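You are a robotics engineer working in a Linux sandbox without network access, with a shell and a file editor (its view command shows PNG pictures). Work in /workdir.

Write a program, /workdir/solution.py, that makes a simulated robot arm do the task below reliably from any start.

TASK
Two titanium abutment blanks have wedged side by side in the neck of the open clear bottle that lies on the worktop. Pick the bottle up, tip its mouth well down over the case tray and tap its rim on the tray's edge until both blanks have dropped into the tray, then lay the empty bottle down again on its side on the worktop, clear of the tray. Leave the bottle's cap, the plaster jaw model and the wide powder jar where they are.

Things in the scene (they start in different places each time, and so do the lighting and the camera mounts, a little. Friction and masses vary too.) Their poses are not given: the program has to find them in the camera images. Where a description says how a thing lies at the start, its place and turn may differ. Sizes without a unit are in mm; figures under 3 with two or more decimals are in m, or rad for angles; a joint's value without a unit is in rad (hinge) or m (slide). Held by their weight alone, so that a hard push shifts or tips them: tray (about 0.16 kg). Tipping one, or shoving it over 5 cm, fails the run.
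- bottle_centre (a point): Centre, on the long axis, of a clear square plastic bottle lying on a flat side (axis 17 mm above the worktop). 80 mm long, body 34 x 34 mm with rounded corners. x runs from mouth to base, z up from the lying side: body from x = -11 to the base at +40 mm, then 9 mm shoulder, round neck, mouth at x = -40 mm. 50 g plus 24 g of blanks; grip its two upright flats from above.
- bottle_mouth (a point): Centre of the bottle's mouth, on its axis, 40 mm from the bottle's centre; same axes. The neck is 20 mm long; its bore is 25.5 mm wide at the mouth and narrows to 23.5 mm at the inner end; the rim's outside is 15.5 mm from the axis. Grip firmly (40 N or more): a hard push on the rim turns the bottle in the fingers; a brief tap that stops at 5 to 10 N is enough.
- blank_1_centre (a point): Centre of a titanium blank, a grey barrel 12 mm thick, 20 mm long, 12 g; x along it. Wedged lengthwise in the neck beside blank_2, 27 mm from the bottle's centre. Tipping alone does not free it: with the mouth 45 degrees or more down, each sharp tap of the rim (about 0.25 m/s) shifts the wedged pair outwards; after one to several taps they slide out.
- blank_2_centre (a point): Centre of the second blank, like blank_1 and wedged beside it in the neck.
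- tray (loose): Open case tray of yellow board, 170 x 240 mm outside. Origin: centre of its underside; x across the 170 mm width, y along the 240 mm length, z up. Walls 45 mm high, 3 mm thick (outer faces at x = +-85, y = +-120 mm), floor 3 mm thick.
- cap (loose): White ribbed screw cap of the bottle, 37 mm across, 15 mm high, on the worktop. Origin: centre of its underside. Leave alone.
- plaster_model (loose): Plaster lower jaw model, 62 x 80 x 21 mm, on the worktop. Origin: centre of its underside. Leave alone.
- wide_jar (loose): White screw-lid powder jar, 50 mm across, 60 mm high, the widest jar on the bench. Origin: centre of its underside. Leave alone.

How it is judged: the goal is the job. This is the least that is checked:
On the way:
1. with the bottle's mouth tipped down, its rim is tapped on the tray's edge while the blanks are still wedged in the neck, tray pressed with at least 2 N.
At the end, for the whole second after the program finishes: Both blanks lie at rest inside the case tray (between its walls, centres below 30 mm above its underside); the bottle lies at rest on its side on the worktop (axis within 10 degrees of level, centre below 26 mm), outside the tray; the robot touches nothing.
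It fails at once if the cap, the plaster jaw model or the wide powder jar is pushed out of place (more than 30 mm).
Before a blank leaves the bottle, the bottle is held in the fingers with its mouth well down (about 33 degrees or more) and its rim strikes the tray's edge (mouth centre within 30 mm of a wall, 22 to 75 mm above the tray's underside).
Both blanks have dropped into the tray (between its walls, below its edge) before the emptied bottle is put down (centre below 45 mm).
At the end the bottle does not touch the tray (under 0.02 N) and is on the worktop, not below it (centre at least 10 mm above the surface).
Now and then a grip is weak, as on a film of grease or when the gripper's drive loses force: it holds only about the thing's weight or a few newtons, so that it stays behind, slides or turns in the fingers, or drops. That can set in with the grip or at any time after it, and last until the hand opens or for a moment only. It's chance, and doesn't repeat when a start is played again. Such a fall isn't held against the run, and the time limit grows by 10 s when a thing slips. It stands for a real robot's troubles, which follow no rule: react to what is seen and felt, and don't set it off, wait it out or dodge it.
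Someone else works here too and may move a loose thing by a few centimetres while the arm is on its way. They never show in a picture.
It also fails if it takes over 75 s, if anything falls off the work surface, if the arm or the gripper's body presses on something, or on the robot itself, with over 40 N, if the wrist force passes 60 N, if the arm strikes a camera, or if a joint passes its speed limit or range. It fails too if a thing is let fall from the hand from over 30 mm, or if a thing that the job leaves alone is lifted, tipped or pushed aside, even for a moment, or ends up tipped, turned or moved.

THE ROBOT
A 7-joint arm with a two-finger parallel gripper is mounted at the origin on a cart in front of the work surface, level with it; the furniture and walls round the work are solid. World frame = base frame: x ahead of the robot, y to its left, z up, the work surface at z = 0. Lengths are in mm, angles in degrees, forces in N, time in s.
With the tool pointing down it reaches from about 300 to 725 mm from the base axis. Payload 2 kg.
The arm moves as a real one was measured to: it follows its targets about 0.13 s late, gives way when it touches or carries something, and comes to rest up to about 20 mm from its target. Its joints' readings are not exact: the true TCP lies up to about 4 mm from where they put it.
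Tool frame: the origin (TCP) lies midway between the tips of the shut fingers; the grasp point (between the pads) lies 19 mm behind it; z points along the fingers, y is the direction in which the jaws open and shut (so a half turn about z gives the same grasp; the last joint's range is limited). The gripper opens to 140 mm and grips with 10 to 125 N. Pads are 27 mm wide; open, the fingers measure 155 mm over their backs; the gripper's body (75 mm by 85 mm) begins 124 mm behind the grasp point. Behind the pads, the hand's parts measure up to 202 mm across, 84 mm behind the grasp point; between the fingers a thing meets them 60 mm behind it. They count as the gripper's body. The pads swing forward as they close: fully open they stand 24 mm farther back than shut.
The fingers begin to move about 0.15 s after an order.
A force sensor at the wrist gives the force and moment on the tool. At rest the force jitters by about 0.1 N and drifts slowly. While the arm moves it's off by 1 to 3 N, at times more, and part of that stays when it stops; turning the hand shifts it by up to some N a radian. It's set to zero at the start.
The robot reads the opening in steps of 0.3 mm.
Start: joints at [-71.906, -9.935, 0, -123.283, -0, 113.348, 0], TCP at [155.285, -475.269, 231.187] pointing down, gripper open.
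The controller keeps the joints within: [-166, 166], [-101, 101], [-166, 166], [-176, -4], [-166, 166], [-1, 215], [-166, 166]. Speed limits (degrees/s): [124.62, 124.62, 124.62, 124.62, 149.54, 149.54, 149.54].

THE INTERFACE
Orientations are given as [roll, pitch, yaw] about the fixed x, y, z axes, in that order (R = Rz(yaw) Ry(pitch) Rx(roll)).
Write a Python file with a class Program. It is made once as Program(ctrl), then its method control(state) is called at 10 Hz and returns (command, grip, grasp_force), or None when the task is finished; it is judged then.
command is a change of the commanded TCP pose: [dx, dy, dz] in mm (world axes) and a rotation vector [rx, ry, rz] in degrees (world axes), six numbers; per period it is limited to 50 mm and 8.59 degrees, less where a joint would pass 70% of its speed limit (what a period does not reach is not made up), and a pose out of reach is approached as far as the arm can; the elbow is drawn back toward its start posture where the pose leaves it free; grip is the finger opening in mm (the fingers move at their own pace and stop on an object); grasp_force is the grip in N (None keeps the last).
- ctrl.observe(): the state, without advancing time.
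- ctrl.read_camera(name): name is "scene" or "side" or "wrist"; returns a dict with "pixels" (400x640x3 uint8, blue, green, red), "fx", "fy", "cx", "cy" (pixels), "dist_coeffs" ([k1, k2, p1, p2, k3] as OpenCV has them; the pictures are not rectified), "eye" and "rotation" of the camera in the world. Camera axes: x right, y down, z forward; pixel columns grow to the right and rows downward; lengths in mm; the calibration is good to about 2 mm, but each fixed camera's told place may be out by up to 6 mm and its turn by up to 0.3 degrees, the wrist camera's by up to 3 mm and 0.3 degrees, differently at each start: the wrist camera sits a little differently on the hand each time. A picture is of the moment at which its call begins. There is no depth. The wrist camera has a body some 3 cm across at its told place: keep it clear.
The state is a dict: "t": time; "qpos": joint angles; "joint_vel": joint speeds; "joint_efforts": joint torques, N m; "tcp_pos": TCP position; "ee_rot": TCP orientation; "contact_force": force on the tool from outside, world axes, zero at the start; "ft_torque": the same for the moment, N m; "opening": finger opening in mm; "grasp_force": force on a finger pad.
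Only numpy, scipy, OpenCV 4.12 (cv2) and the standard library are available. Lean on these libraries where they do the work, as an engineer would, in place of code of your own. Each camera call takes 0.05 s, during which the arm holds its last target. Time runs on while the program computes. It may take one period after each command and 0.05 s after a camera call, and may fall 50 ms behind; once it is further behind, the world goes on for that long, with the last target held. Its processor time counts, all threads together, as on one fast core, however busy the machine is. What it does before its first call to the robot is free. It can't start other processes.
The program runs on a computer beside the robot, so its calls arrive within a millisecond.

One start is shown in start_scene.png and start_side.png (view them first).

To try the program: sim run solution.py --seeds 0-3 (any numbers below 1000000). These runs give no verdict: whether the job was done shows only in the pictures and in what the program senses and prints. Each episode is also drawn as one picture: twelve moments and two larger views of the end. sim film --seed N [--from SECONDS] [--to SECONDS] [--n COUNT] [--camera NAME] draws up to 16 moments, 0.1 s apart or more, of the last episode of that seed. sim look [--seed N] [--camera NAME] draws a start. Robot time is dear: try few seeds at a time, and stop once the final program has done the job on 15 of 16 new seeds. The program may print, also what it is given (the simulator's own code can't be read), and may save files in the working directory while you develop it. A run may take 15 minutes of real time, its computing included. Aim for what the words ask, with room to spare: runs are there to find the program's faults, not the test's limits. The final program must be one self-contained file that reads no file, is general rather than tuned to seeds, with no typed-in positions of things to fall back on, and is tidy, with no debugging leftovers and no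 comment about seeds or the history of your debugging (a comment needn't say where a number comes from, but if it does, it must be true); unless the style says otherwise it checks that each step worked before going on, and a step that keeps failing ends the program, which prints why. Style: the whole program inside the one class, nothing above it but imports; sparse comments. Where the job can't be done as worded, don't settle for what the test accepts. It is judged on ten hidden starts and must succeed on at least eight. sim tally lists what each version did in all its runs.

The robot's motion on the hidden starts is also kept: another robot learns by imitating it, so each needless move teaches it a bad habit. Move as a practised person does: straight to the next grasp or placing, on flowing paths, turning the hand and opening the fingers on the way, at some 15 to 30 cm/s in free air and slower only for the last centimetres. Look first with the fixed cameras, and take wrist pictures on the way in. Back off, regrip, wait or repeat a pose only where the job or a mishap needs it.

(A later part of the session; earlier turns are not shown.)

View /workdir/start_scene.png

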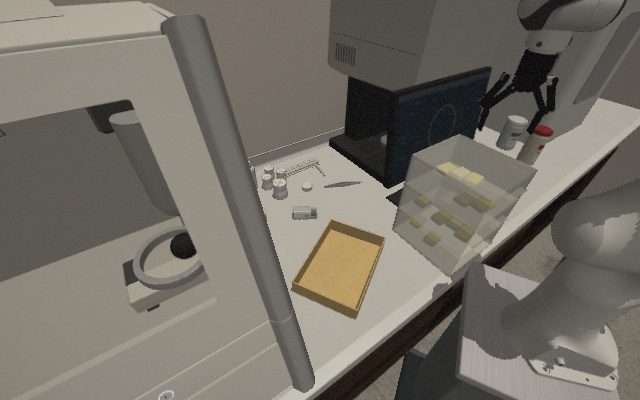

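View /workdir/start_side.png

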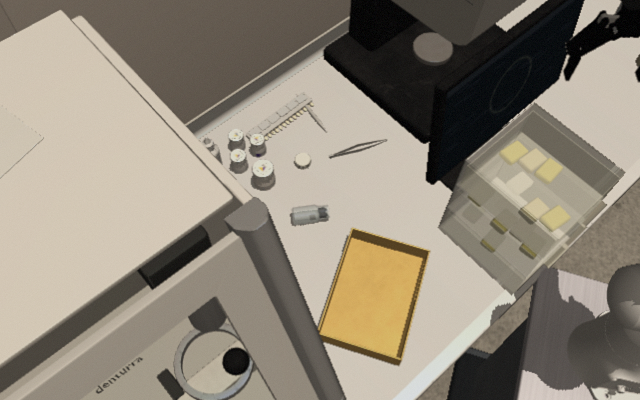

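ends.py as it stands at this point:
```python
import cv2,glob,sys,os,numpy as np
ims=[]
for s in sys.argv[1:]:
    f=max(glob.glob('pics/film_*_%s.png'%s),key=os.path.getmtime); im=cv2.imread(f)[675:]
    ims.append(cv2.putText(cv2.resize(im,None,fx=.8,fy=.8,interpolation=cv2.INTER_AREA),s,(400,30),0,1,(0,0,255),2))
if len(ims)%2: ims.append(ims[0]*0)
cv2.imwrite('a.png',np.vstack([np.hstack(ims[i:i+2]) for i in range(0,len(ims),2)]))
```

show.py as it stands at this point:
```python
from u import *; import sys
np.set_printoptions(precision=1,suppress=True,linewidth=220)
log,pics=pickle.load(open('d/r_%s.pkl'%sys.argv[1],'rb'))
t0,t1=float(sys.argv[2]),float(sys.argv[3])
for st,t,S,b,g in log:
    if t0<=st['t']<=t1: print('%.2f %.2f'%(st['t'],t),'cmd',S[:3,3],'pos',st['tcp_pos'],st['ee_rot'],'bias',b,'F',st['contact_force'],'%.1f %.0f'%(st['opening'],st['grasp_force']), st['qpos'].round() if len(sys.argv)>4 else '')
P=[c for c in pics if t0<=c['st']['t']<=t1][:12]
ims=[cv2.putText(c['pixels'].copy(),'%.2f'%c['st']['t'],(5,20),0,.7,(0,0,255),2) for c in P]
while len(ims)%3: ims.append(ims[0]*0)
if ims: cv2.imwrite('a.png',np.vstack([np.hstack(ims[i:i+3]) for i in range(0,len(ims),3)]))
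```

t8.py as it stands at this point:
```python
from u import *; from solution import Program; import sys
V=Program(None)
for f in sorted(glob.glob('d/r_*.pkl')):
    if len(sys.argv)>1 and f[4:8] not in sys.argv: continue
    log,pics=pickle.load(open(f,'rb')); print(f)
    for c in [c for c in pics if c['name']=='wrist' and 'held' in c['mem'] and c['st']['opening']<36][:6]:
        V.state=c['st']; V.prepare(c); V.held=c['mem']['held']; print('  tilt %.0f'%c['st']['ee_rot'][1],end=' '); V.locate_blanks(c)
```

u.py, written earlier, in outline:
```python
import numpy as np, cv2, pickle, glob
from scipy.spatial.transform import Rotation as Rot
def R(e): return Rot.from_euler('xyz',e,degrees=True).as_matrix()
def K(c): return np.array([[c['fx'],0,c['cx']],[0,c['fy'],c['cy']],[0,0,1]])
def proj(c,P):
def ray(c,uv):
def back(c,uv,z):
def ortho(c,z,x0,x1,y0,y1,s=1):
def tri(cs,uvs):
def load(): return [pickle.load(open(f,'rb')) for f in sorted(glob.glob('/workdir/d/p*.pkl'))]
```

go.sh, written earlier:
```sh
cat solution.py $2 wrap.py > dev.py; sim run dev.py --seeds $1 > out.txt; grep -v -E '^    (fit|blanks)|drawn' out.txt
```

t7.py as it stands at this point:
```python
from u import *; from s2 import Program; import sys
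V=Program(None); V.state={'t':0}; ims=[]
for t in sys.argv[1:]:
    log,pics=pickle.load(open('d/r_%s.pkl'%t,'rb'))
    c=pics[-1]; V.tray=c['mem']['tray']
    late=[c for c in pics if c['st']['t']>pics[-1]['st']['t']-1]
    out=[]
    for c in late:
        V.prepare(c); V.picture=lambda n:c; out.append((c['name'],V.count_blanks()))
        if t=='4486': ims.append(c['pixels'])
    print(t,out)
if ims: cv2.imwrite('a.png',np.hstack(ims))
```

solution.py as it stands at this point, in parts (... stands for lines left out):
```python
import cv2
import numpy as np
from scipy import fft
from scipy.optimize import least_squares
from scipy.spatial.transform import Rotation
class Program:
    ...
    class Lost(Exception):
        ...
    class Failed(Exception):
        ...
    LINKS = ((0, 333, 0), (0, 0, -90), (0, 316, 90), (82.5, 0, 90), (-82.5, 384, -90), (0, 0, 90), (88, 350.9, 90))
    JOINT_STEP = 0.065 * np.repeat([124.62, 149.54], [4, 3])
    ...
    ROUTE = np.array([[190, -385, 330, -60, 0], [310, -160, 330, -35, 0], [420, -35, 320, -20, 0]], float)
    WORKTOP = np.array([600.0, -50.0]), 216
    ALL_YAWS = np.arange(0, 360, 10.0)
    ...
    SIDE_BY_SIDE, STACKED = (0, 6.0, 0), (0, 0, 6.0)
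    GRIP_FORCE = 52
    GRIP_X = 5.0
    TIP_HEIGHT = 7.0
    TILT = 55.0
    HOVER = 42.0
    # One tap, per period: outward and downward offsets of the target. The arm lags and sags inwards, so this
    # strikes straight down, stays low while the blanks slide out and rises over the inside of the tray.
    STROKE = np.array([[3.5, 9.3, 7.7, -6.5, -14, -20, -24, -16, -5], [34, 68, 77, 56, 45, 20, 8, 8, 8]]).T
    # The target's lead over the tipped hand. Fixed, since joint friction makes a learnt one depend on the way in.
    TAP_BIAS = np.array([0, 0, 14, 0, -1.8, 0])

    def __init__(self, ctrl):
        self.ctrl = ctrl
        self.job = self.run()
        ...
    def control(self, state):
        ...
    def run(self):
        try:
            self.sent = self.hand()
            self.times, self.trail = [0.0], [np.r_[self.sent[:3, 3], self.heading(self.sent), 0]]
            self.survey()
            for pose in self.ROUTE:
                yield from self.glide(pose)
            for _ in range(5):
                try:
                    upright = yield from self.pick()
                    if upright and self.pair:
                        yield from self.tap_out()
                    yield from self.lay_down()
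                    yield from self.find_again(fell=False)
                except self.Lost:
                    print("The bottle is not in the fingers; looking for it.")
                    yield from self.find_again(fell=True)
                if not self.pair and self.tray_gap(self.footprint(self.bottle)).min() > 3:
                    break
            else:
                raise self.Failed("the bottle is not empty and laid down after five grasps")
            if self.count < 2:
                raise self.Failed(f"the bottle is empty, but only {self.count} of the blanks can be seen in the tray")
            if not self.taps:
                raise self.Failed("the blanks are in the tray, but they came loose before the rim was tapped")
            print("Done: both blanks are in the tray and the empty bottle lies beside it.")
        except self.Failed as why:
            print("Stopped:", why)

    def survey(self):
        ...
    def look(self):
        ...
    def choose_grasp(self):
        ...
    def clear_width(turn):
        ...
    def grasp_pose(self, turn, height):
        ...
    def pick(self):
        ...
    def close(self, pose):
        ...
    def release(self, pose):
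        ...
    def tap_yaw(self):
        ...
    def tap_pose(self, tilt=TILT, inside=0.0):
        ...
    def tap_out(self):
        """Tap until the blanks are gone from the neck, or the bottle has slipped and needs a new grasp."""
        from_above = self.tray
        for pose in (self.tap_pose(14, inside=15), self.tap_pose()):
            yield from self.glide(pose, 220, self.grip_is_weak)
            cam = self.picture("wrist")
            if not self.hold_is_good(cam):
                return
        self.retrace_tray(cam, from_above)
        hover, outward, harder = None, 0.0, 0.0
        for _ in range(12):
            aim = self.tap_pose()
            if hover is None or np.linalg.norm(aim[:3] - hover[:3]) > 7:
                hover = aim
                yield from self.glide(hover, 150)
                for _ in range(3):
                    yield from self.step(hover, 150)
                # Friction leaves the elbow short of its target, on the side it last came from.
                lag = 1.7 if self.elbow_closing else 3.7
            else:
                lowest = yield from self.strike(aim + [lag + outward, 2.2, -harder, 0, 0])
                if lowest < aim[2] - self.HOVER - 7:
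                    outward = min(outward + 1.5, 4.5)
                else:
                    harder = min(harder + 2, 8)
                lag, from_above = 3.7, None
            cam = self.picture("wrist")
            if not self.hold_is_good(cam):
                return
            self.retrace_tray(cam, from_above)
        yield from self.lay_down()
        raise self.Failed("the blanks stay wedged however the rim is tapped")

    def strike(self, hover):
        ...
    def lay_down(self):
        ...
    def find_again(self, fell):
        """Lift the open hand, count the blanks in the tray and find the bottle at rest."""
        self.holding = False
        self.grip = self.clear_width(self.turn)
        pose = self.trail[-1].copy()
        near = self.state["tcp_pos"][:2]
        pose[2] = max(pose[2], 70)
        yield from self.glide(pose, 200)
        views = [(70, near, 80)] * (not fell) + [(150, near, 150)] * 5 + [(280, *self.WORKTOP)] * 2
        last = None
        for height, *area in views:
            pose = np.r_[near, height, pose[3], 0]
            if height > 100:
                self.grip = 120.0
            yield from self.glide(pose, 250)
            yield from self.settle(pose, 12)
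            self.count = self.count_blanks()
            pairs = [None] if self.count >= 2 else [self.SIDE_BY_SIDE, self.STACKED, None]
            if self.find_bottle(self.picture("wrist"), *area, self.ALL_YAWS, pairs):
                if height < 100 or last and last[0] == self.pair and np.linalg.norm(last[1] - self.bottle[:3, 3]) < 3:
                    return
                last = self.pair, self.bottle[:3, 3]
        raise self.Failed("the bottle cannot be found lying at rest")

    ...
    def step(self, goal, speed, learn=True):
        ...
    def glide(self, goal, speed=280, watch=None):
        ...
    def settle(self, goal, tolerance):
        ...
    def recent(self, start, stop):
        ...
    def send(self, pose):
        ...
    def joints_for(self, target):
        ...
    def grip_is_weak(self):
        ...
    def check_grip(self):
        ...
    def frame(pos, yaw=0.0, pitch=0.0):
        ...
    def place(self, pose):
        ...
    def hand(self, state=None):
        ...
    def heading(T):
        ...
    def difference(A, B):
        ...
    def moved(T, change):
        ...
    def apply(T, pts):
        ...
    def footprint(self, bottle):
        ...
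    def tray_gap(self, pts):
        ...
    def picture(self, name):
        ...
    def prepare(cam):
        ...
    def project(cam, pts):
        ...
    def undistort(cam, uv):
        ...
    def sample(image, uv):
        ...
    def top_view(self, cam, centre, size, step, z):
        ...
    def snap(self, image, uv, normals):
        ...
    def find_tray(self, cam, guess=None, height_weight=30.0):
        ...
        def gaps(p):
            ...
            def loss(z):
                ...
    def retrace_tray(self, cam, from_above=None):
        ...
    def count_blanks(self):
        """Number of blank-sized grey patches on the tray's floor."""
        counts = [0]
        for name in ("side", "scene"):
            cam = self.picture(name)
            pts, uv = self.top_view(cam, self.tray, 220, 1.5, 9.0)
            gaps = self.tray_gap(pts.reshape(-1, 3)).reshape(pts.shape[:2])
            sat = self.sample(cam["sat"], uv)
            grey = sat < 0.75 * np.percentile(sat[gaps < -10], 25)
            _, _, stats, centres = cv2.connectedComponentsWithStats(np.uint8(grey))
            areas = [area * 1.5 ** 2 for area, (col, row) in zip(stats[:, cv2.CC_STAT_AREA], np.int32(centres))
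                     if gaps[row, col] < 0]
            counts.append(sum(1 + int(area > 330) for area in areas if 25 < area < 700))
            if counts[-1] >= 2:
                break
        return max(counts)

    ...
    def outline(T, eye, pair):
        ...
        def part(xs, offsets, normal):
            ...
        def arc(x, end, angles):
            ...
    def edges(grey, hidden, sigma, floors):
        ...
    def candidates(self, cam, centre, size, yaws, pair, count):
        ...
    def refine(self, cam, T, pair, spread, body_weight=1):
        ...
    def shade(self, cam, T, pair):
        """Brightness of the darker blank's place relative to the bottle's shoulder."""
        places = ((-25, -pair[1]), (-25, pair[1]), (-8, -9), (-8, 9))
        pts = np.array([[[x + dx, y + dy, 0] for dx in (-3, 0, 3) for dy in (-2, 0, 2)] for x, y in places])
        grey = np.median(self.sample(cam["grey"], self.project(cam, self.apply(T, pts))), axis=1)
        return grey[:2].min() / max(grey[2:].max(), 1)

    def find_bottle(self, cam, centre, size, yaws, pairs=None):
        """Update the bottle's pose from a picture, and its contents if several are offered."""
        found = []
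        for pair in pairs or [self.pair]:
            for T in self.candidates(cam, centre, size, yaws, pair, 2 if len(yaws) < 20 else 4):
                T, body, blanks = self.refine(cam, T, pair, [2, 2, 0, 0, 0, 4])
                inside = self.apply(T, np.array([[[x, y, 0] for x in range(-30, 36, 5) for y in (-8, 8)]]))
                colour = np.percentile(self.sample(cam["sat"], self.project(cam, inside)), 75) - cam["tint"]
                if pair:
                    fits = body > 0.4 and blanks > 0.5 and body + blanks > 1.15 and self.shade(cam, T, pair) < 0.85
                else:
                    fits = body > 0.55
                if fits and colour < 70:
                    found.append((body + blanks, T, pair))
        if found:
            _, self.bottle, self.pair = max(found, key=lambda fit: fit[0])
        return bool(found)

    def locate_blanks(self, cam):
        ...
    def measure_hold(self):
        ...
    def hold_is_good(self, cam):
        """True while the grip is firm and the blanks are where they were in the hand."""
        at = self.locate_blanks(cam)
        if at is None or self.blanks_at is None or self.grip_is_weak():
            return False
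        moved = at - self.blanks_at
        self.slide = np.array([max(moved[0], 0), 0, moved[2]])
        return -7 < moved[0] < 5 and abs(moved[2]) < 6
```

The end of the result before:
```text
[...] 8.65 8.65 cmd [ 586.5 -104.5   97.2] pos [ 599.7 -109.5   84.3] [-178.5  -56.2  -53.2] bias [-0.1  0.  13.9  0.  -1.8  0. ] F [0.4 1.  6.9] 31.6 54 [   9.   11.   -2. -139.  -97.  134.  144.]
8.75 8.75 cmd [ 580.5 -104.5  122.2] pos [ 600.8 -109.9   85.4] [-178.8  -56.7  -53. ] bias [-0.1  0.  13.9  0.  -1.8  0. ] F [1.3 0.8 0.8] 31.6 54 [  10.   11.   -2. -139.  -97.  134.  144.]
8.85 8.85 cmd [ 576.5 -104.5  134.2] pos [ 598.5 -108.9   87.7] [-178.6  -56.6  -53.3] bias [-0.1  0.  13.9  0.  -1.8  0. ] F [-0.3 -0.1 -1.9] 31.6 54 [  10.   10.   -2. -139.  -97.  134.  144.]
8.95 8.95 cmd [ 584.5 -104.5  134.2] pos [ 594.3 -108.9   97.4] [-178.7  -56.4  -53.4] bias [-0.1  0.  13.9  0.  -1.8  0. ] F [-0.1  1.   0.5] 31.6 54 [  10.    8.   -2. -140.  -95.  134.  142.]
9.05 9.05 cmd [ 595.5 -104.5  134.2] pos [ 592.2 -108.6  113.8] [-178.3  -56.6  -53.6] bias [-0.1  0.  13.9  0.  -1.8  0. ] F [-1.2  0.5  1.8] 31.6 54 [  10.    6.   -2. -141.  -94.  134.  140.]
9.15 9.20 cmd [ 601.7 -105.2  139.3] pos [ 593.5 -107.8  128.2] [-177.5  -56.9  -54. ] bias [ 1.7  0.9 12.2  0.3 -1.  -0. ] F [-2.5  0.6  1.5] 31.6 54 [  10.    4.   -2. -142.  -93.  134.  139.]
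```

```bash
cd /workdir && python3 - <<'E'
s=open('dbg_version.py').read()
def R(a,b):
    global s
    assert s.count(a)==1,a
    s=s.replace(a,b)
R("[3.5, 9.3, 7.7, -6.5, -14, -20, -24, -16, -5]","[5.5, 11.5, 10, -8, -16, -21, -24, -16, -5]")
R("""                hover = aim
                yield from self.glide(hover, 150)
                for _ in range(3):
""","""                hover, far = aim, np.linalg.norm(aim[:3] - self.trail[-1][:3]) > 10
                yield from self.glide(hover, 150)
                for _ in range(6 if far else 3):
""")
R("""self.ALL_YAWS, pairs):
                if height""","""self.ALL_YAWS, pairs, expected=height < 100):
                if height""")
R("def find_bottle(self, cam, centre, size, yaws, pairs=None):","def find_bottle(self, cam, centre, size, yaws, pairs=None, expected=False):")
R("fits = body > 0.55","fits = body > (0.43 if expected else 0.55)")
open('dbg_version.py','w').write(s)
E
cat > each.sh <<'E'
for s in $1; do echo "# run $s" > tagx.py; cat $2 /dev/null >> tagx.py; sh go.sh $s tagx.py | grep -v -E '^    (moved|held|throttle)|^1 run|printed' | cut -c1-200; sim tally | grep '^version' | sort -k2 -n | tail -1; done
E
sh each.sh "105 106 28 103 107 26"
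```

```text
seed 105: ran (14.25 s, 0.05 s of it while the program computed)
  peaks (forces smoothed over 0.04 s; joint_speed as a share of its limit): {'wrist_N': 10.76, 'joint_speed': 0.66}; upsets: ['tray was moved 29 mm at 6.2 s']
    TAP 9.3 False 0.3/15.9/-3 4.0/-2.7/10 6.2/-1.9/-2 2.0/0.0/-6 -3.2/9.9/-5 -4.8/26.8/-3 -2.2/41.5/-2 [509.9  50.9  -3.   -5. ]
    Done: both blanks are in the tray and the empty bottle lies beside it.
    tag 4439
version 37, dev.py: 1 runs, on seeds 105; peak wrist force 11 N, highest fall 27 mm, largest shift of a thing to be left alone 0 mm
seed 106: ran (20.67 s, 0.12 s of it while the program computed)
  peaks (forces smoothed over 0.04 s; joint_speed as a share of its limit): {'wrist_N': 11.04, 'joint_speed': 0.58}
    TAP 15.72 True 1.0/18.2/-2 1.4/-1.9/8 4.1/-1.0/-0 -0.3/0.1/-4 -6.7/8.2/-3 -8.2/24.5/-2 -5.1/39.7/-1 [460.6   2.5  -2.7  -6.7]
    Done: both blanks are in the tray and the empty bottle lies beside it.
    WEAK [(5.3, 12, 33.6)]
    tag 4454
version 38, dev.py: 1 runs, on seeds 106; peak wrist force 11 N, highest fall 32 mm, largest shift of a thing to be left alone 0 mm
seed 28: ran (13.65 s, 0.05 s of it while the program computed)
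  peaks (forces smoothed over 0.04 s; joint_speed as a share of its limit): {'wrist_N': 12.09, 'joint_speed': 0.53}
    TAP 8.7 True 1.4/18.7/-1 1.7/-2.0/8 3.9/-1.4/2 -0.9/-0.1/-3 -7.4/8.5/-2 -8.6/25.0/-1 -4.9/40.2/-0 [441.7  74.6  -3.8   3.8]
    Done: both blanks are in the tray and the empty bottle lies beside it.
    tag 4233
version 39, dev.py: 1 runs, on seeds 28; peak wrist force 12 N, highest fall 21 mm, largest shift of a thing to be left alone 0 mm
seed 103: ran (13.96 s, 0.11 s of it while the program computed)
  peaks (forces smoothed over 0.04 s; joint_speed as a share of its limit): {'wrist_N': 10.96, 'joint_speed': 0.65}; upsets: ['tray was moved 18 mm at 3.0 s']
    TAP 8.91 True 1.9/16.4/-0 2.5/-1.4/11 4.2/-0.6/2 0.5/0.7/-1 -5.3/9.2/-2 -6.7/25.6/-1 -3.9/40.7/1 [478.5   1.7  -1.7   4.7]
    Stopped: the bottle is empty, but only 1 of the blanks can be seen in the tray
    tag 4412
version 40, dev.py: 1 runs, on seeds 103; peak wrist force 11 N, highest fall 26 mm, largest shift of a thing to be left alone 0 mm
seed 107: ran (14.25 s)
  peaks (forces smoothed over 0.04 s; joint_speed as a share of its limit): {'wrist_N': 12.16, 'joint_speed': 0.66}
    TAP 9.3 True 2.2/12.6/2 3.6/-2.9/10 4.4/-2.0/2 0.9/0.2/-1 -3.8/10.3/-1 -5.5/27.1/2 -3.5/41.7/1 [530.9  13.4  -2.7   1.4]
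    Done: both blanks are in the tray and the empty bottle lies beside it.
    WEAK [(5.2, 15, 33.3)]
    tag 4378
version 41, dev.py: 1 runs, on seeds 107; peak wrist force 12 N, highest fall 28 mm, largest shift of a thing to be left alone 0 mm
seed 26: ran (13.35 s, 0.05 s of it while the program computed)
  peaks (forces smoothed over 0.04 s; joint_speed as a share of its limit): {'wrist_N': 12.85, 'joint_speed': 0.56}
    TAP 8.4 True 2.2/16.6/-1 3.8/0.1/7 5.1/0.8/1 0.6/1.9/-1 -6.0/9.7/-2 -7.7/25.4/1 -4.6/40.1/1 [ 4.707e+02  4.110e+01 -4.800e+00  3.000e-01]
    Done: both blanks are in the tray and the empty bottle lies beside it.
    tag 4357
version 42, dev.py: 1 runs, on seeds 26; peak wrist force 13 N, highest fall 31 mm, largest shift of a thing to be left alone 0 mm
```

```bash
cd /workdir && python3 ends.py 103 106 107 26 && cp a.png b.png && python3 show.py 4454 4.3 8.5 | cut -c1-170; python3 t8.py 4454
```

View /workdir/b.png

View /workdir/a.png

```text
4.31 4.31 cmd [ 679.3 -110.1   11.8] pos [ 672.9 -103.7   23. ] [-179.     0.5  -14.1] bias [ 4.1 -2.5  5.  -0.7 -0.3 -0.2] F [-2.6 -1.6  0.5] 50.1 0 
4.41 4.41 cmd [ 679.7 -110.7   10.5] pos [ 673.5 -105.    15.9] [-179.3    0.4  -14.1] bias [ 4.6 -3.1  5.1 -0.9 -0.4 -0.1] F [-1.  -0.3  0.1] 50.1 0 
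4.51 4.51 cmd [ 680.  -111.    10.5] pos [ 674.  -106.3   11.2] [-179.5    0.3  -14.1] bias [ 5.  -3.4  5.1 -1.  -0.4 -0.1] F [-1.  -0.5 -1.1] 50.1 0 
4.61 4.61 cmd [ 680.  -111.    10.5] pos [ 674.4 -107.6    9. ] [-179.8    0.2  -14.1] bias [ 5.  -3.4  5.1 -1.  -0.4 -0.1] F [-1.3 -0.8 -0.4] 50.1 0 
4.71 4.71 cmd [ 680.  -111.    10.5] pos [ 674.9 -108.5    8.5] [179.9   0.1 -14. ] bias [ 5.  -3.4  5.1 -1.  -0.4 -0.1] F [-1.4 -1.4 -0.2] 50.1 0 
4.81 4.81 cmd [ 680.  -111.    10.5] pos [ 675.1 -109.2    8.2] [179.7   0.  -14. ] bias [ 5.  -3.4  5.1 -1.  -0.4 -0.1] F [-1.7 -1.   0. ] 40.7 0 
4.91 4.91 cmd [ 680.  -111.    10.5] pos [ 675.2 -109.9    7.9] [179.5  -0.  -13.9] bias [ 5.  -3.4  5.1 -1.  -0.4 -0.1] F [-1.2  0.3  0.4] 34.4 0 
5.01 5.06 cmd [ 679.7 -110.1   13.8] pos [ 676.1 -110.3    8.7] [179.3  -0.2 -13.9] bias [ 4.6 -2.5  4.1 -0.8 -0.4 -0.3] F [-0.7 -0.4  1. ] 31.6 53 
5.16 5.16 cmd [ 679.4 -108.9   22.9] pos [ 675.9 -111.9    8.4] [179.   -0.2 -13.8] bias [ 4.4 -1.2  3.2 -0.5 -0.5 -0.4] F [-1.5 -0.1  1.4] 31.6 53 
5.26 5.26 cmd [ 679.2 -107.9   35.5] pos [ 676.2 -111.7    8.6] [179.   -0.2 -13.9] bias [ 4.1 -0.3  3.3 -0.2 -0.5 -0.5] F [-1.8 -0.3 -0.7] 33.6 12 
5.36 5.36 cmd [ 674.5 -106.2   49.6] pos [ 678.1 -111.4   10.7] [179.3  -0.4 -14.2] bias [ 3.6  0.4  4.1 -0.1 -0.4 -0.6] F [-1.3 -0.6 -1.5] 31.1 55 
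5.46 5.46 cmd [ 664.  -103.2   60.5] pos [ 680.8 -111.1   17.4] [179.5  -0.8 -14.6] bias [ 2.9  0.8  5.  -0.  -0.4 -0.5] F [-1.2 -0.9 -2.7] 31.1 57 
5.56 5.56 cmd [647.4 -98.7  69. ] pos [ 683.1 -110.5   29.4] [179.9  -1.3 -15.2] bias [ 1.6  1.2  5.6  0.  -0.3 -0.5] F [-1.9  0.7 -2.1] 31.1 57 
5.66 5.66 cmd [626.3 -93.2  78. ] pos [ 681.1 -109.3   43.1] [180.   -1.9 -17.1] bias [ 0.1  1.6  5.9  0.  -0.2 -0.5] F [-1.  -0.1  0.4] 31.1 57 
5.76 5.76 cmd [605.4 -87.7  86.8] pos [ 673.1 -106.5   55.4] [179.8  -3.1 -20.3] bias [-1.2  1.9  6.   0.1 -0.2 -0.5] F [-0.4 -1.5 -0.6] 31.1 57 
5.86 5.86 cmd [584.8 -82.5  95.5] pos [ 659.5 -100.2   65.5] [179.9  -4.7 -24.9] bias [-2.3  2.   6.   0.1 -0.1 -0.4] F [-1.4 -0.1 -0.4] 31.1 57 
5.96 5.96 cmd [567.4 -78.3 102.8] pos [640.  -91.   74.6] [-179.9   -6.3  -30. ] bias [-3.2  1.9  6.   0.1 -0.1 -0.4] F [ 0.9 -0.5 -2.6] 31.1 57 
6.06 6.11 cmd [556.9 -75.5 110.2] pos [616.7 -83.7  83.8] [179.8  -8.2 -35. ] bias [-2.4  1.4  8.   0.1 -0.5 -0.3] F [-2.4 -2.1 -1.3] 31.1 57 
6.21 6.21 cmd [551.8 -73.7 115.3] pos [584.1 -74.4  95.9] [179.5 -10.5 -40.3] bias [-1.8  1.1  9.5  0.1 -0.9 -0.2] F [-0.5 -0.9 -1.5] 31.1 57 
6.31 6.31 cmd [551.  -72.7 118.5] pos [570.6 -73.5 102.6] [179.5 -12.6 -43. ] bias [-1.4  0.8 10.6  0.  -1.1 -0.2] F [-1.8 -0.8  0.8] 31.1 57 
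6.41 6.41 cmd [551.3 -71.6 121.3] pos [562.6 -75.1 108. ] [179.4 -15.3 -44.9] bias [-1.   0.6 11.5  0.  -1.3 -0.1] F [-0.9 -0.1 -0.6] 31.1 57 
6.51 6.51 cmd [551.5 -70.4 124. ] pos [559.1 -76.9 111.6] [179.4 -18.6 -45.8] bias [-0.8  0.5 12.1  0.  -1.4 -0.1] F [-1.6 -1.5 -0.9] 31.1 57 
6.61 6.61 cmd [551.6 -69.2 126.4] pos [558.2 -77.3 113.9] [179.5 -22.2 -46.2] bias [-0.6  0.3 12.6  0.  -1.5 -0.1] F [-0.9 -0.6 -1.1] 31.1 57 
6.71 6.71 cmd [551.6 -67.9 128.8] pos [557.5 -74.6 115. ] [179.5 -25.8 -46.3] bias [-0.4  0.3 12.9  0.  -1.6 -0. ] F [-0.9 -0.9 -1.1] 31.1 57 
6.81 6.81 cmd [551.6 -66.7 131.1] pos [556.7 -70.4 115.8] [179.6 -29.3 -46.3] bias [-0.3  0.2 13.2  0.  -1.6 -0. ] F [-0.1  0.3 -0.5] 31.1 57 
6.91 6.91 cmd [551.6 -65.4 133.3] pos [556.1 -66.4 117.1] [179.8 -32.9 -46.3] bias [-0.2  0.1 13.4  0.  -1.7 -0. ] F [-1.8  0.1 -0.9] 31.1 57 
7.01 7.01 cmd [551.6 -64.1 135.4] pos [556.3 -62.1 118.1] [-179.6  -36.2  -46.3] bias [-0.2  0.1 13.5  0.  -1.7 -0. ] F [-0.3 -0.1 -1.8] 31.1 57 
7.11 7.11 cmd [551.6 -62.8 137.5] pos [555.2 -60.1 118.9] [-179.4  -39.5  -46.4] bias [-0.1  0.1 13.7  0.  -1.7 -0. ] F [-0.5 -0.6 -1.5] 31.1 57 
7.21 7.21 cmd [551.5 -61.7 139.3] pos [553.8 -60.1 120. ] [-179.4  -42.9  -46.6] bias [-0.1  0.1 13.7  0.  -1.7 -0. ] F [-1.  -0.2 -3.1] 31.1 57 
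7.31 7.36 cmd [552.3 -62.  139.2] pos [552.3 -61.2 122.6] [-179.5  -46.4  -46.8] bias [-0.  -0.5 13.3  0.4 -1.2 -0. ] F [-1.4  0.1 -2.7] 31.1 57 
7.46 7.46 cmd [554.7 -63.6 137.4] pos [549.7 -60.2 125.9] [-179.4  -50.   -47.1] bias [ 0.5 -1.2 12.8  0.6 -0.9 -0. ] F [-0.1  0.5 -2.4] 31.1 57 
7.56 7.56 cmd [558.4 -66.2 133.7] pos [549.4 -59.5 127.5] [-179.4  -50.9  -47.1] bias [ 1.4 -2.  12.   0.6 -0.8 -0. ] F [-1.   0.2 -2.8] 31.1 57 
7.66 7.66 cmd [563.1 -69.3 128.8] pos [549.5 -60.6 127.8] [-179.4  -50.9  -47.2] bias [ 2.5 -2.5 11.1  0.4 -0.8  0. ] F [-1.2  0.5 -1.8] 31.1 57 
7.76 7.76 cmd [567.8 -71.7 123.8] pos [550.9 -63.7 127. ] [-179.2  -50.1  -47.4] bias [ 3.6 -2.4 10.2  0.2 -0.8  0. ] F [-0.8  0.4 -2.7] 31.1 57 
7.86 7.86 cmd [572.7 -73.8 118.9] pos [552.6 -67.2 124.8] [-179.5  -47.5  -47.3] bias [ 4.8 -2.   9.2  0.  -0.9  0.1] F [-1.8 -0.1 -2.4] 31.1 57 
7.96 7.96 cmd [577.4 -75.6 113.5] pos [555.8 -70.9 123.7] [-179.7  -44.3  -47.2] bias [ 5.9 -1.3  7.8 -0.1 -1.   0.2] F [-2.1  0.7 -1.6] 31.1 57 
8.06 8.06 cmd [582.1 -77.3 107.6] pos [560.1 -74.2 122.1] [-179.8  -41.   -47.1] bias [ 7.  -0.4  5.9 -0.2 -1.   0.2] F [-0.9 -0.2 -1. ] 31.1 57 
8.16 8.16 cmd [586.6 -78.9 101.7] pos [564.2 -76.7 118.4] [-179.9  -37.5  -47.1] bias [ 7.9  0.4  3.9 -0.3 -1.1  0.3] F [-1.   0.2 -1.3] 31.1 57 
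8.26 8.26 cmd [591.1 -80.8  96. ] pos [568.1 -78.2 112.8] [179.9 -33.9 -47. ] bias [ 8.8  1.1  2.3 -0.3 -1.1  0.4] F [-1.   0.9 -1.1] 31.1 57 
8.36 8.36 cmd [595.6 -82.9  90.9] pos [571.8 -79.4 106.3] [179.8 -30.2 -46.9] bias [ 9.6  1.5  1.1 -0.4 -1.2  0.5] F [ 0.3 -0.2 -2.3] 31.1 57 
8.46 8.46 cmd [599.9 -85.5  86.3] pos [576.1 -80.1  99.8] [179.9 -26.5 -46.8] bias [10.3  1.5  0.5 -0.5 -1.3  0.5] F [-0.8  0.2 -1.8] 31.1 57 
d/r_4454.pkl
  tilt -8   tilt -46   tilt 0   tilt -4   tilt -46   tilt -54
```

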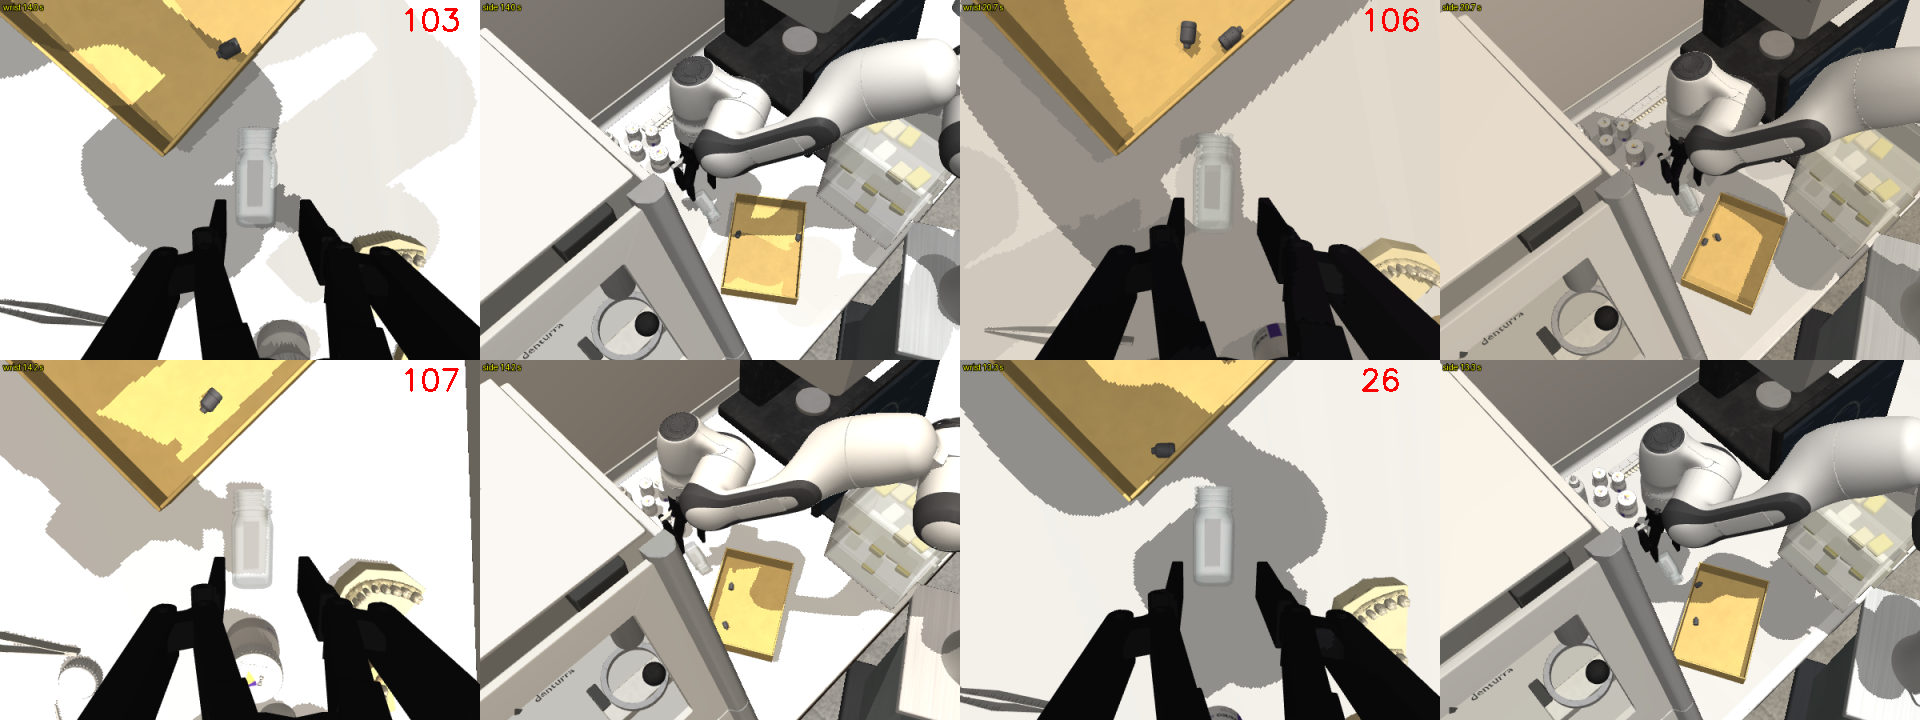

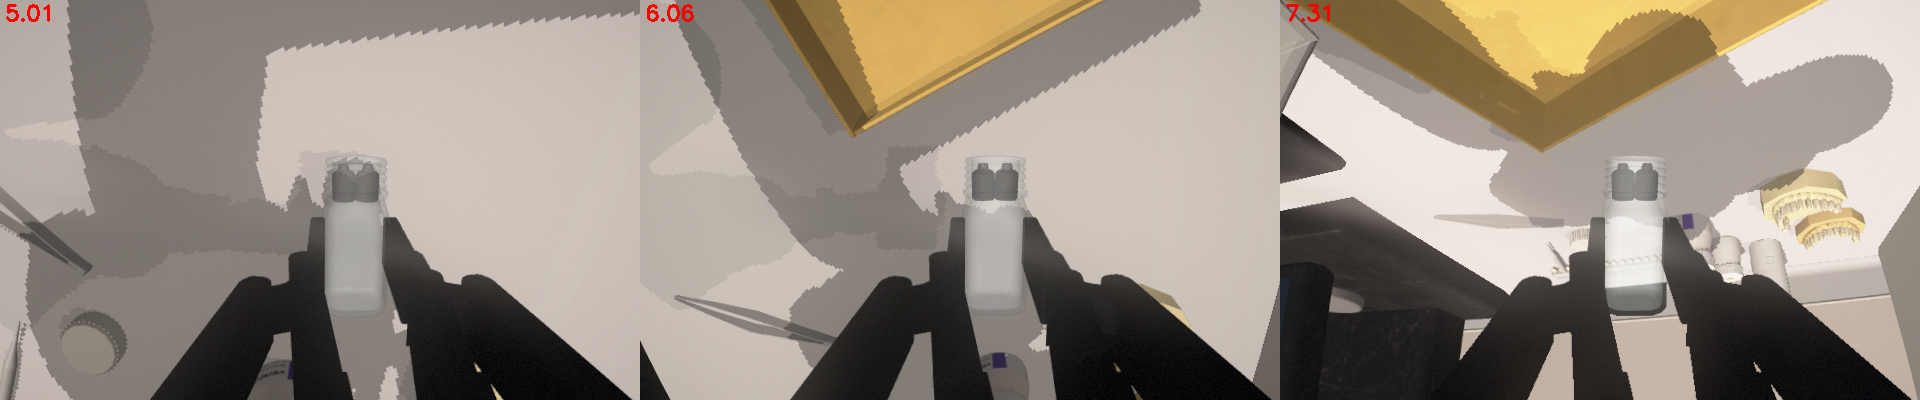

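```bash
cd /workdir && cat > t8.py <<'E'
from u import *; from dbg_version import Program; import sys,builtins
V=Program(None); P=print
for f in sorted(glob.glob('d/r_*.pkl')):
    if len(sys.argv)>1 and f[4:8] not in sys.argv: continue
    log,pics=pickle.load(open(f,'rb')); W=[c for c in pics if c['name']=='wrist' and c['st']['opening']<36 and c['st']['grasp_force']>25]
    out=[]; ref=None
    for i,c in enumerate(W):
        first=c['st']['tcp_pos'][2]<20
        if first and i+1>=len(W): break
        V.state=c['st']; V.prepare(c); V.held=(W[i+1] if first else c)['mem']['held']
        builtins.print=lambda *a:0; d=V.locate_blanks(c); builtins.print=P
        if d is None: out.append('-'); continue
        if first: ref=d; out.append('| ref %.1f %.1f:'%(d[0],d[2]))
        elif ref is not None: out.append('(%.1f %.1f)'%((d-ref)[0],(d-ref)[2]))
    print(f[4:8],*out[:10])
E
python3 t8.py
```

```text
4211 | ref 0.6 -2.4: (0.1 -0.2) (0.1 -0.2) (0.1 -0.2)
4215 | ref -0.1 -2.1: | ref -0.1 2.1: - -
4233 | ref 0.4 -3.7: (0.1 -0.4) (0.1 -0.2) (0.1 -0.0) -
4235 | ref 0.3 -2.0: (0.2 -0.6) (0.2 -0.4) (0.2 -0.7) -
4243
4265 | ref 0.5 -2.6: (-0.1 0.7) (-0.1 0.5) (-0.0 0.1) -
4267 | ref 0.3 -0.8: (-1.1 -3.3) (-1.1 -3.1) (-1.0 -3.4) -
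4278 | ref 0.1 -2.7: (0.0 -0.2) (0.0 -0.4) (0.0 -0.3) | ref 0.2 -3.7: (-0.1 0.2) (-0.0 0.0) (-0.1 0.1) | ref 0.3 -4.2: (-0.0 0.1)
4281 | ref -0.1 -2.6: (-0.1 0.1) (-0.3 -10.0) | ref 1.5 -4.9: (-0.8 -1.7) (-0.6 -2.5) (-0.9 -1.5) -
4292 | ref 0.1 0.5: (0.1 -0.4) (0.0 0.0) (0.1 -0.6) -
4296 | ref 0.1 0.5: (0.1 -0.2) (0.1 -0.5) (0.1 -0.1) -
4315 | ref 0.1 -3.4: (0.0 0.0) (0.1 -0.2) (0.1 -0.3) -
4344 | ref 0.9 -3.1: (-0.0 -0.0) (-0.0 -0.0) (0.1 -0.8) -
4357 | ref -0.7 3.0: (0.0 -0.0) (-0.0 -0.0) (-0.0 -0.1) -
4361 | ref 0.3 -1.3: (0.0 -0.1) (0.1 -0.3) (0.0 -0.1) -
4378 | ref -0.1 -2.2: (-0.1 -3.9) (0.0 -4.4) (-0.1 -4.0) -
4391 | ref 0.1 -1.7: (-0.0 -0.0)
4398 | ref 0.1 -0.1: (0.6 -1.8) (0.6 -1.5) (0.6 -1.9) -
4399 | ref -0.1 -2.3: (0.0 -0.0) (-0.0 -0.1) (0.0 -0.2) -
4412 | ref 0.0 -2.5: (0.0 -0.1) (0.0 -0.2) (-0.0 0.2) -
4439 | ref 0.1 -1.5: (0.1 -0.5) (0.0 -0.2) (0.1 -0.5) -
4441 | ref 0.5 -1.9: (0.1 -0.4) (0.1 -0.2)
4444 | ref 0.5 -2.0: (-0.0 0.1) (0.1 -0.5) (-0.0 0.4) -
4446 | ref 0.1 -3.2: (0.0 -0.1) (0.0 -0.2) (0.0 -0.2) -
4454 | ref -0.2 -0.3: (0.8 -5.9) (0.9 -6.3) | ref 0.1 -1.7: (0.3 -0.8) (0.2 -0.6) (0.3 -1.0) -
4486 | ref 0.9 -2.5: (0.2 -0.4) (0.0 0.1) (-0.0 0.2) -
4499 | ref -0.0 0.9: (0.0 -0.2) (0.0 -0.1) (-0.1 0.5) -
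4500 | ref -0.0 -2.5: (0.1 -0.2) (0.2 -0.6) (0.2 -0.9) -
4535 | ref 0.1 -3.1: (0.5 -4.4) (0.6 -4.5) (0.6 -4.6) -
4540 | ref -0.7 3.0: (0.0 0.0) (-0.1 0.3) (0.0 -0.0) -
4543 | ref 0.4 -1.5: (-0.0 0.2) (0.0 0.1) (0.0 0.1) -
4551 | ref 0.1 -2.0: (0.1 -0.4) (0.3 -1.4) (0.2 -1.1) -
```

```bash
cd /workdir && python3 - <<'E'
s=open('dbg_version.py').read()
def R(a,b):
    global s
    assert s.count(a)==1,a
    s=s.replace(a,b)
R("""        self.slide = np.array([max(moved[0], 0), 0, moved[2]])
        return -7 < moved[0] < 5 and abs(moved[2]) < 6
""","""        # A slipping bottle turns about the pads, which moves its rim farther than the blanks.
        sag = -moved[2] / (27 + self.GRIP_X)
        self.slide = np.array([max(moved[0], 0) + 15.5 * sag, 0, -(40 + self.GRIP_X) * sag])
        return -7 < moved[0] < 5 and -8 < moved[2] < 4
""")
R("""            sat = self.sample(cam["sat"], uv)
            grey = sat < 0.75 * np.percentile(sat[gaps < -10], 25)
            _, _, stats, centres = cv2.connectedComponentsWithStats(np.uint8(grey))
""","""            sat, grey = self.sample(cam["sat"], uv), self.sample(cam["grey"], uv)
            floor = gaps < -10
            patches = (sat < 0.75 * np.percentile(sat[floor], 25)) & (grey < np.percentile(grey[floor], 25))
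            _, _, stats, centres = cv2.connectedComponentsWithStats(np.uint8(patches))
""")
R("blank-sized grey patches","blank-sized dark grey patches")
open('dbg_version.py','w').write(s)
E
sed 's/^            counts.append(sum/            print([int(a) for a in areas if 5<a<9000],end=""); counts.append(sum/' dbg_version.py > s2.py; sed -i "s/for c in late:/for c in [c for c in late if c['name']!='wrist'][-2:]:/" t7.py; python3 t7.py $(ls d | grep r_ | cut -c3-6)
```

```text
[137, 164]4211 [('side', 2)]
[1192][1192][2090][2090]4215 [('side', 0), ('scene', 0)]
[191, 175]4233 [('side', 2)]
[204, 186]4235 [('side', 2)]
[891, 67][891, 67][132][132]4243 [('side', 1), ('scene', 1)]
[2414, 166, 153, 3447]4265 [('side', 2)]
[202, 207]4267 [('side', 2)]
[][][69, 9][69, 9]4278 [('side', 0), ('scene', 1)]
[137, 130]4281 [('side', 2)]
[148, 157, 209]4292 [('side', 3)]
[141, 159]4296 [('side', 2)]
[153, 141]4315 [('side', 2)]
[198, 184]4344 [('side', 2)]
[67, 164, 60, 157]4357 [('side', 4)]
[157, 153]4361 [('side', 2)]
[157, 164]4378 [('side', 2)]
[][][][]4391 [('side', 0), ('scene', 0)]
[405]4398 [('side', 2)]
[146, 146, 13, 11, 13, 13, 11, 6, 11, 20, 11, 6]4399 [('side', 2)]
[6, 938, 164, 6][6, 938, 164, 6][249, 249, 227, 42, 81]4412 [('side', 1), ('scene', 5)]
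[150, 171, 9, 9, 13, 15, 6]4439 [('side', 2)]
[148, 162]4441 [('side', 2)]
[148, 144]4444 [('side', 2)]
[159, 72, 164]4446 [('side', 3)]
[180, 191, 22, 6, 13, 15, 6, 11, 11, 9, 13, 13, 18, 15, 15]4454 [('side', 2)]
[164, 40][220][220]4486 [('side', 2), ('scene', 1)]
[6, 13, 11, 182, 11, 155, 6, 2558]4499 [('side', 2)]
[238, 6, 20, 6, 9, 31, 11, 24, 11, 29, 11, 9][6, 9, 9, 54, 389, 6]4500 [('side', 3), ('scene', 3)]
[139, 6, 24, 20, 15, 9, 18, 13, 20, 13, 15, 13, 20][139, 6, 24, 20, 15, 9, 18, 13, 20, 13, 15, 13, 20]4535 [('side', 1)]
[137, 130, 11, 130, 15]4540 [('side', 3)]
[155, 173, 38, 9]4543 [('side', 3)]
[112, 132, 155]4551 [('side', 3)]
```

```bash
cd /workdir && python3 - <<'E'
s=open('dbg_version.py').read()
def R(a,b):
    global s
    assert s.count(a)==1,a
    s=s.replace(a,b)
R("""            sat, grey = self.sample(cam["sat"], uv), self.sample(cam["grey"], uv)
            floor = gaps < -10
            patches = (sat < 0.75 * np.percentile(sat[floor], 25)) & (grey < np.percentile(grey[floor], 25))
            _, _, stats, centres = cv2.connectedComponentsWithStats(np.uint8(patches))
""","""            sat = self.sample(cam["sat"], uv)
            grey = sat < 0.75 * np.percentile(sat[gaps < -10], 25)
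            _, _, stats, centres = cv2.connectedComponentsWithStats(np.uint8(grey))
""")
R("blank-sized dark grey patches on the tray's floor.","blank-sized grey patches on the tray's floor; one lying against a wall may be missed.")
R("""raise self.Failed(f"the bottle is empty, but only {self.count} of the blanks can be seen in the tray")""",
"""raise self.Failed(f"the empty bottle is laid down, but I see only {self.count} of 2 blanks in the tray")""")
open('dbg_version.py','w').write(s)
E
sed '/# DBG/d' dbg_version.py > solution.py; awk 'length>120 {print FILENAME": "FNR}' solution.py; sim run solution.py --seeds 200-207 | grep -v -E 'drawn|printed'; sim tally | grep stands; python3 ends.py $(seq 200 207)
```

View /workdir/a.png

```text
seed 200: ran (13.67 s, 0.07 s of it while the program computed)
  peaks (forces smoothed over 0.04 s; joint_speed as a share of its limit): {'wrist_N': 11.75, 'joint_speed': 0.6}
    Done: both blanks are in the tray and the empty bottle lies beside it.
seed 201: ran (14.25 s, 0.05 s of it while the program computed)
  peaks (forces smoothed over 0.04 s; joint_speed as a share of its limit): {'wrist_N': 12.43, 'joint_speed': 0.53}
    Done: both blanks are in the tray and the empty bottle lies beside it.
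seed 202: ran (13.47 s, 0.07 s of it while the program computed)
  peaks (forces smoothed over 0.04 s; joint_speed as a share of its limit): {'wrist_N': 10.71, 'joint_speed': 0.63}
    Done: both blanks are in the tray and the empty bottle lies beside it.
seed 203: ran (14.37 s, 0.07 s of it while the program computed)
  peaks (forces smoothed over 0.04 s; joint_speed as a share of its limit): {'wrist_N': 11.81, 'joint_speed': 0.66}; upsets: ['tray was moved 23 mm at 6.4 s']
    Done: both blanks are in the tray and the empty bottle lies beside it.
seed 204: ran (13.85 s, 0.05 s of it while the program computed)
  peaks (forces smoothed over 0.04 s; joint_speed as a share of its limit): {'wrist_N': 11.34, 'joint_speed': 0.66}
    Done: both blanks are in the tray and the empty bottle lies beside it.
seed 205: ran (13.67 s, 0.07 s of it while the program computed)
  peaks (forces smoothed over 0.04 s; joint_speed as a share of its limit): {'wrist_N': 11.95, 'joint_speed': 0.56}; upsets: ['tray was moved 21 mm at 3.2 s']
    Done: both blanks are in the tray and the empty bottle lies beside it.
seed 206: ran (14.61 s, 0.06 s of it while the program computed)
  peaks (forces smoothed over 0.04 s; joint_speed as a share of its limit): {'wrist_N': 10.58, 'joint_speed': 0.66}; upsets: ['tray was moved 22 mm at 6.4 s']
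    Done: both blanks are in the tray and the empty bottle lies beside it.
seed 207: ran (13.46 s, 0.06 s of it while the program computed)
  peaks (forces smoothed over 0.04 s; joint_speed as a share of its limit): {'wrist_N': 13.18, 'joint_speed': 0.58}; upsets: ['tray was moved 16 mm at 2.8 s']
    Done: both blanks are in the tray and the empty bottle lies beside it.
8 run
version 43, solution.py as it stands: 8 runs, on seeds 200-207; peak wrist force 13 N, highest fall 33 mm, largest shift of a thing to be left alone 0 mm
```

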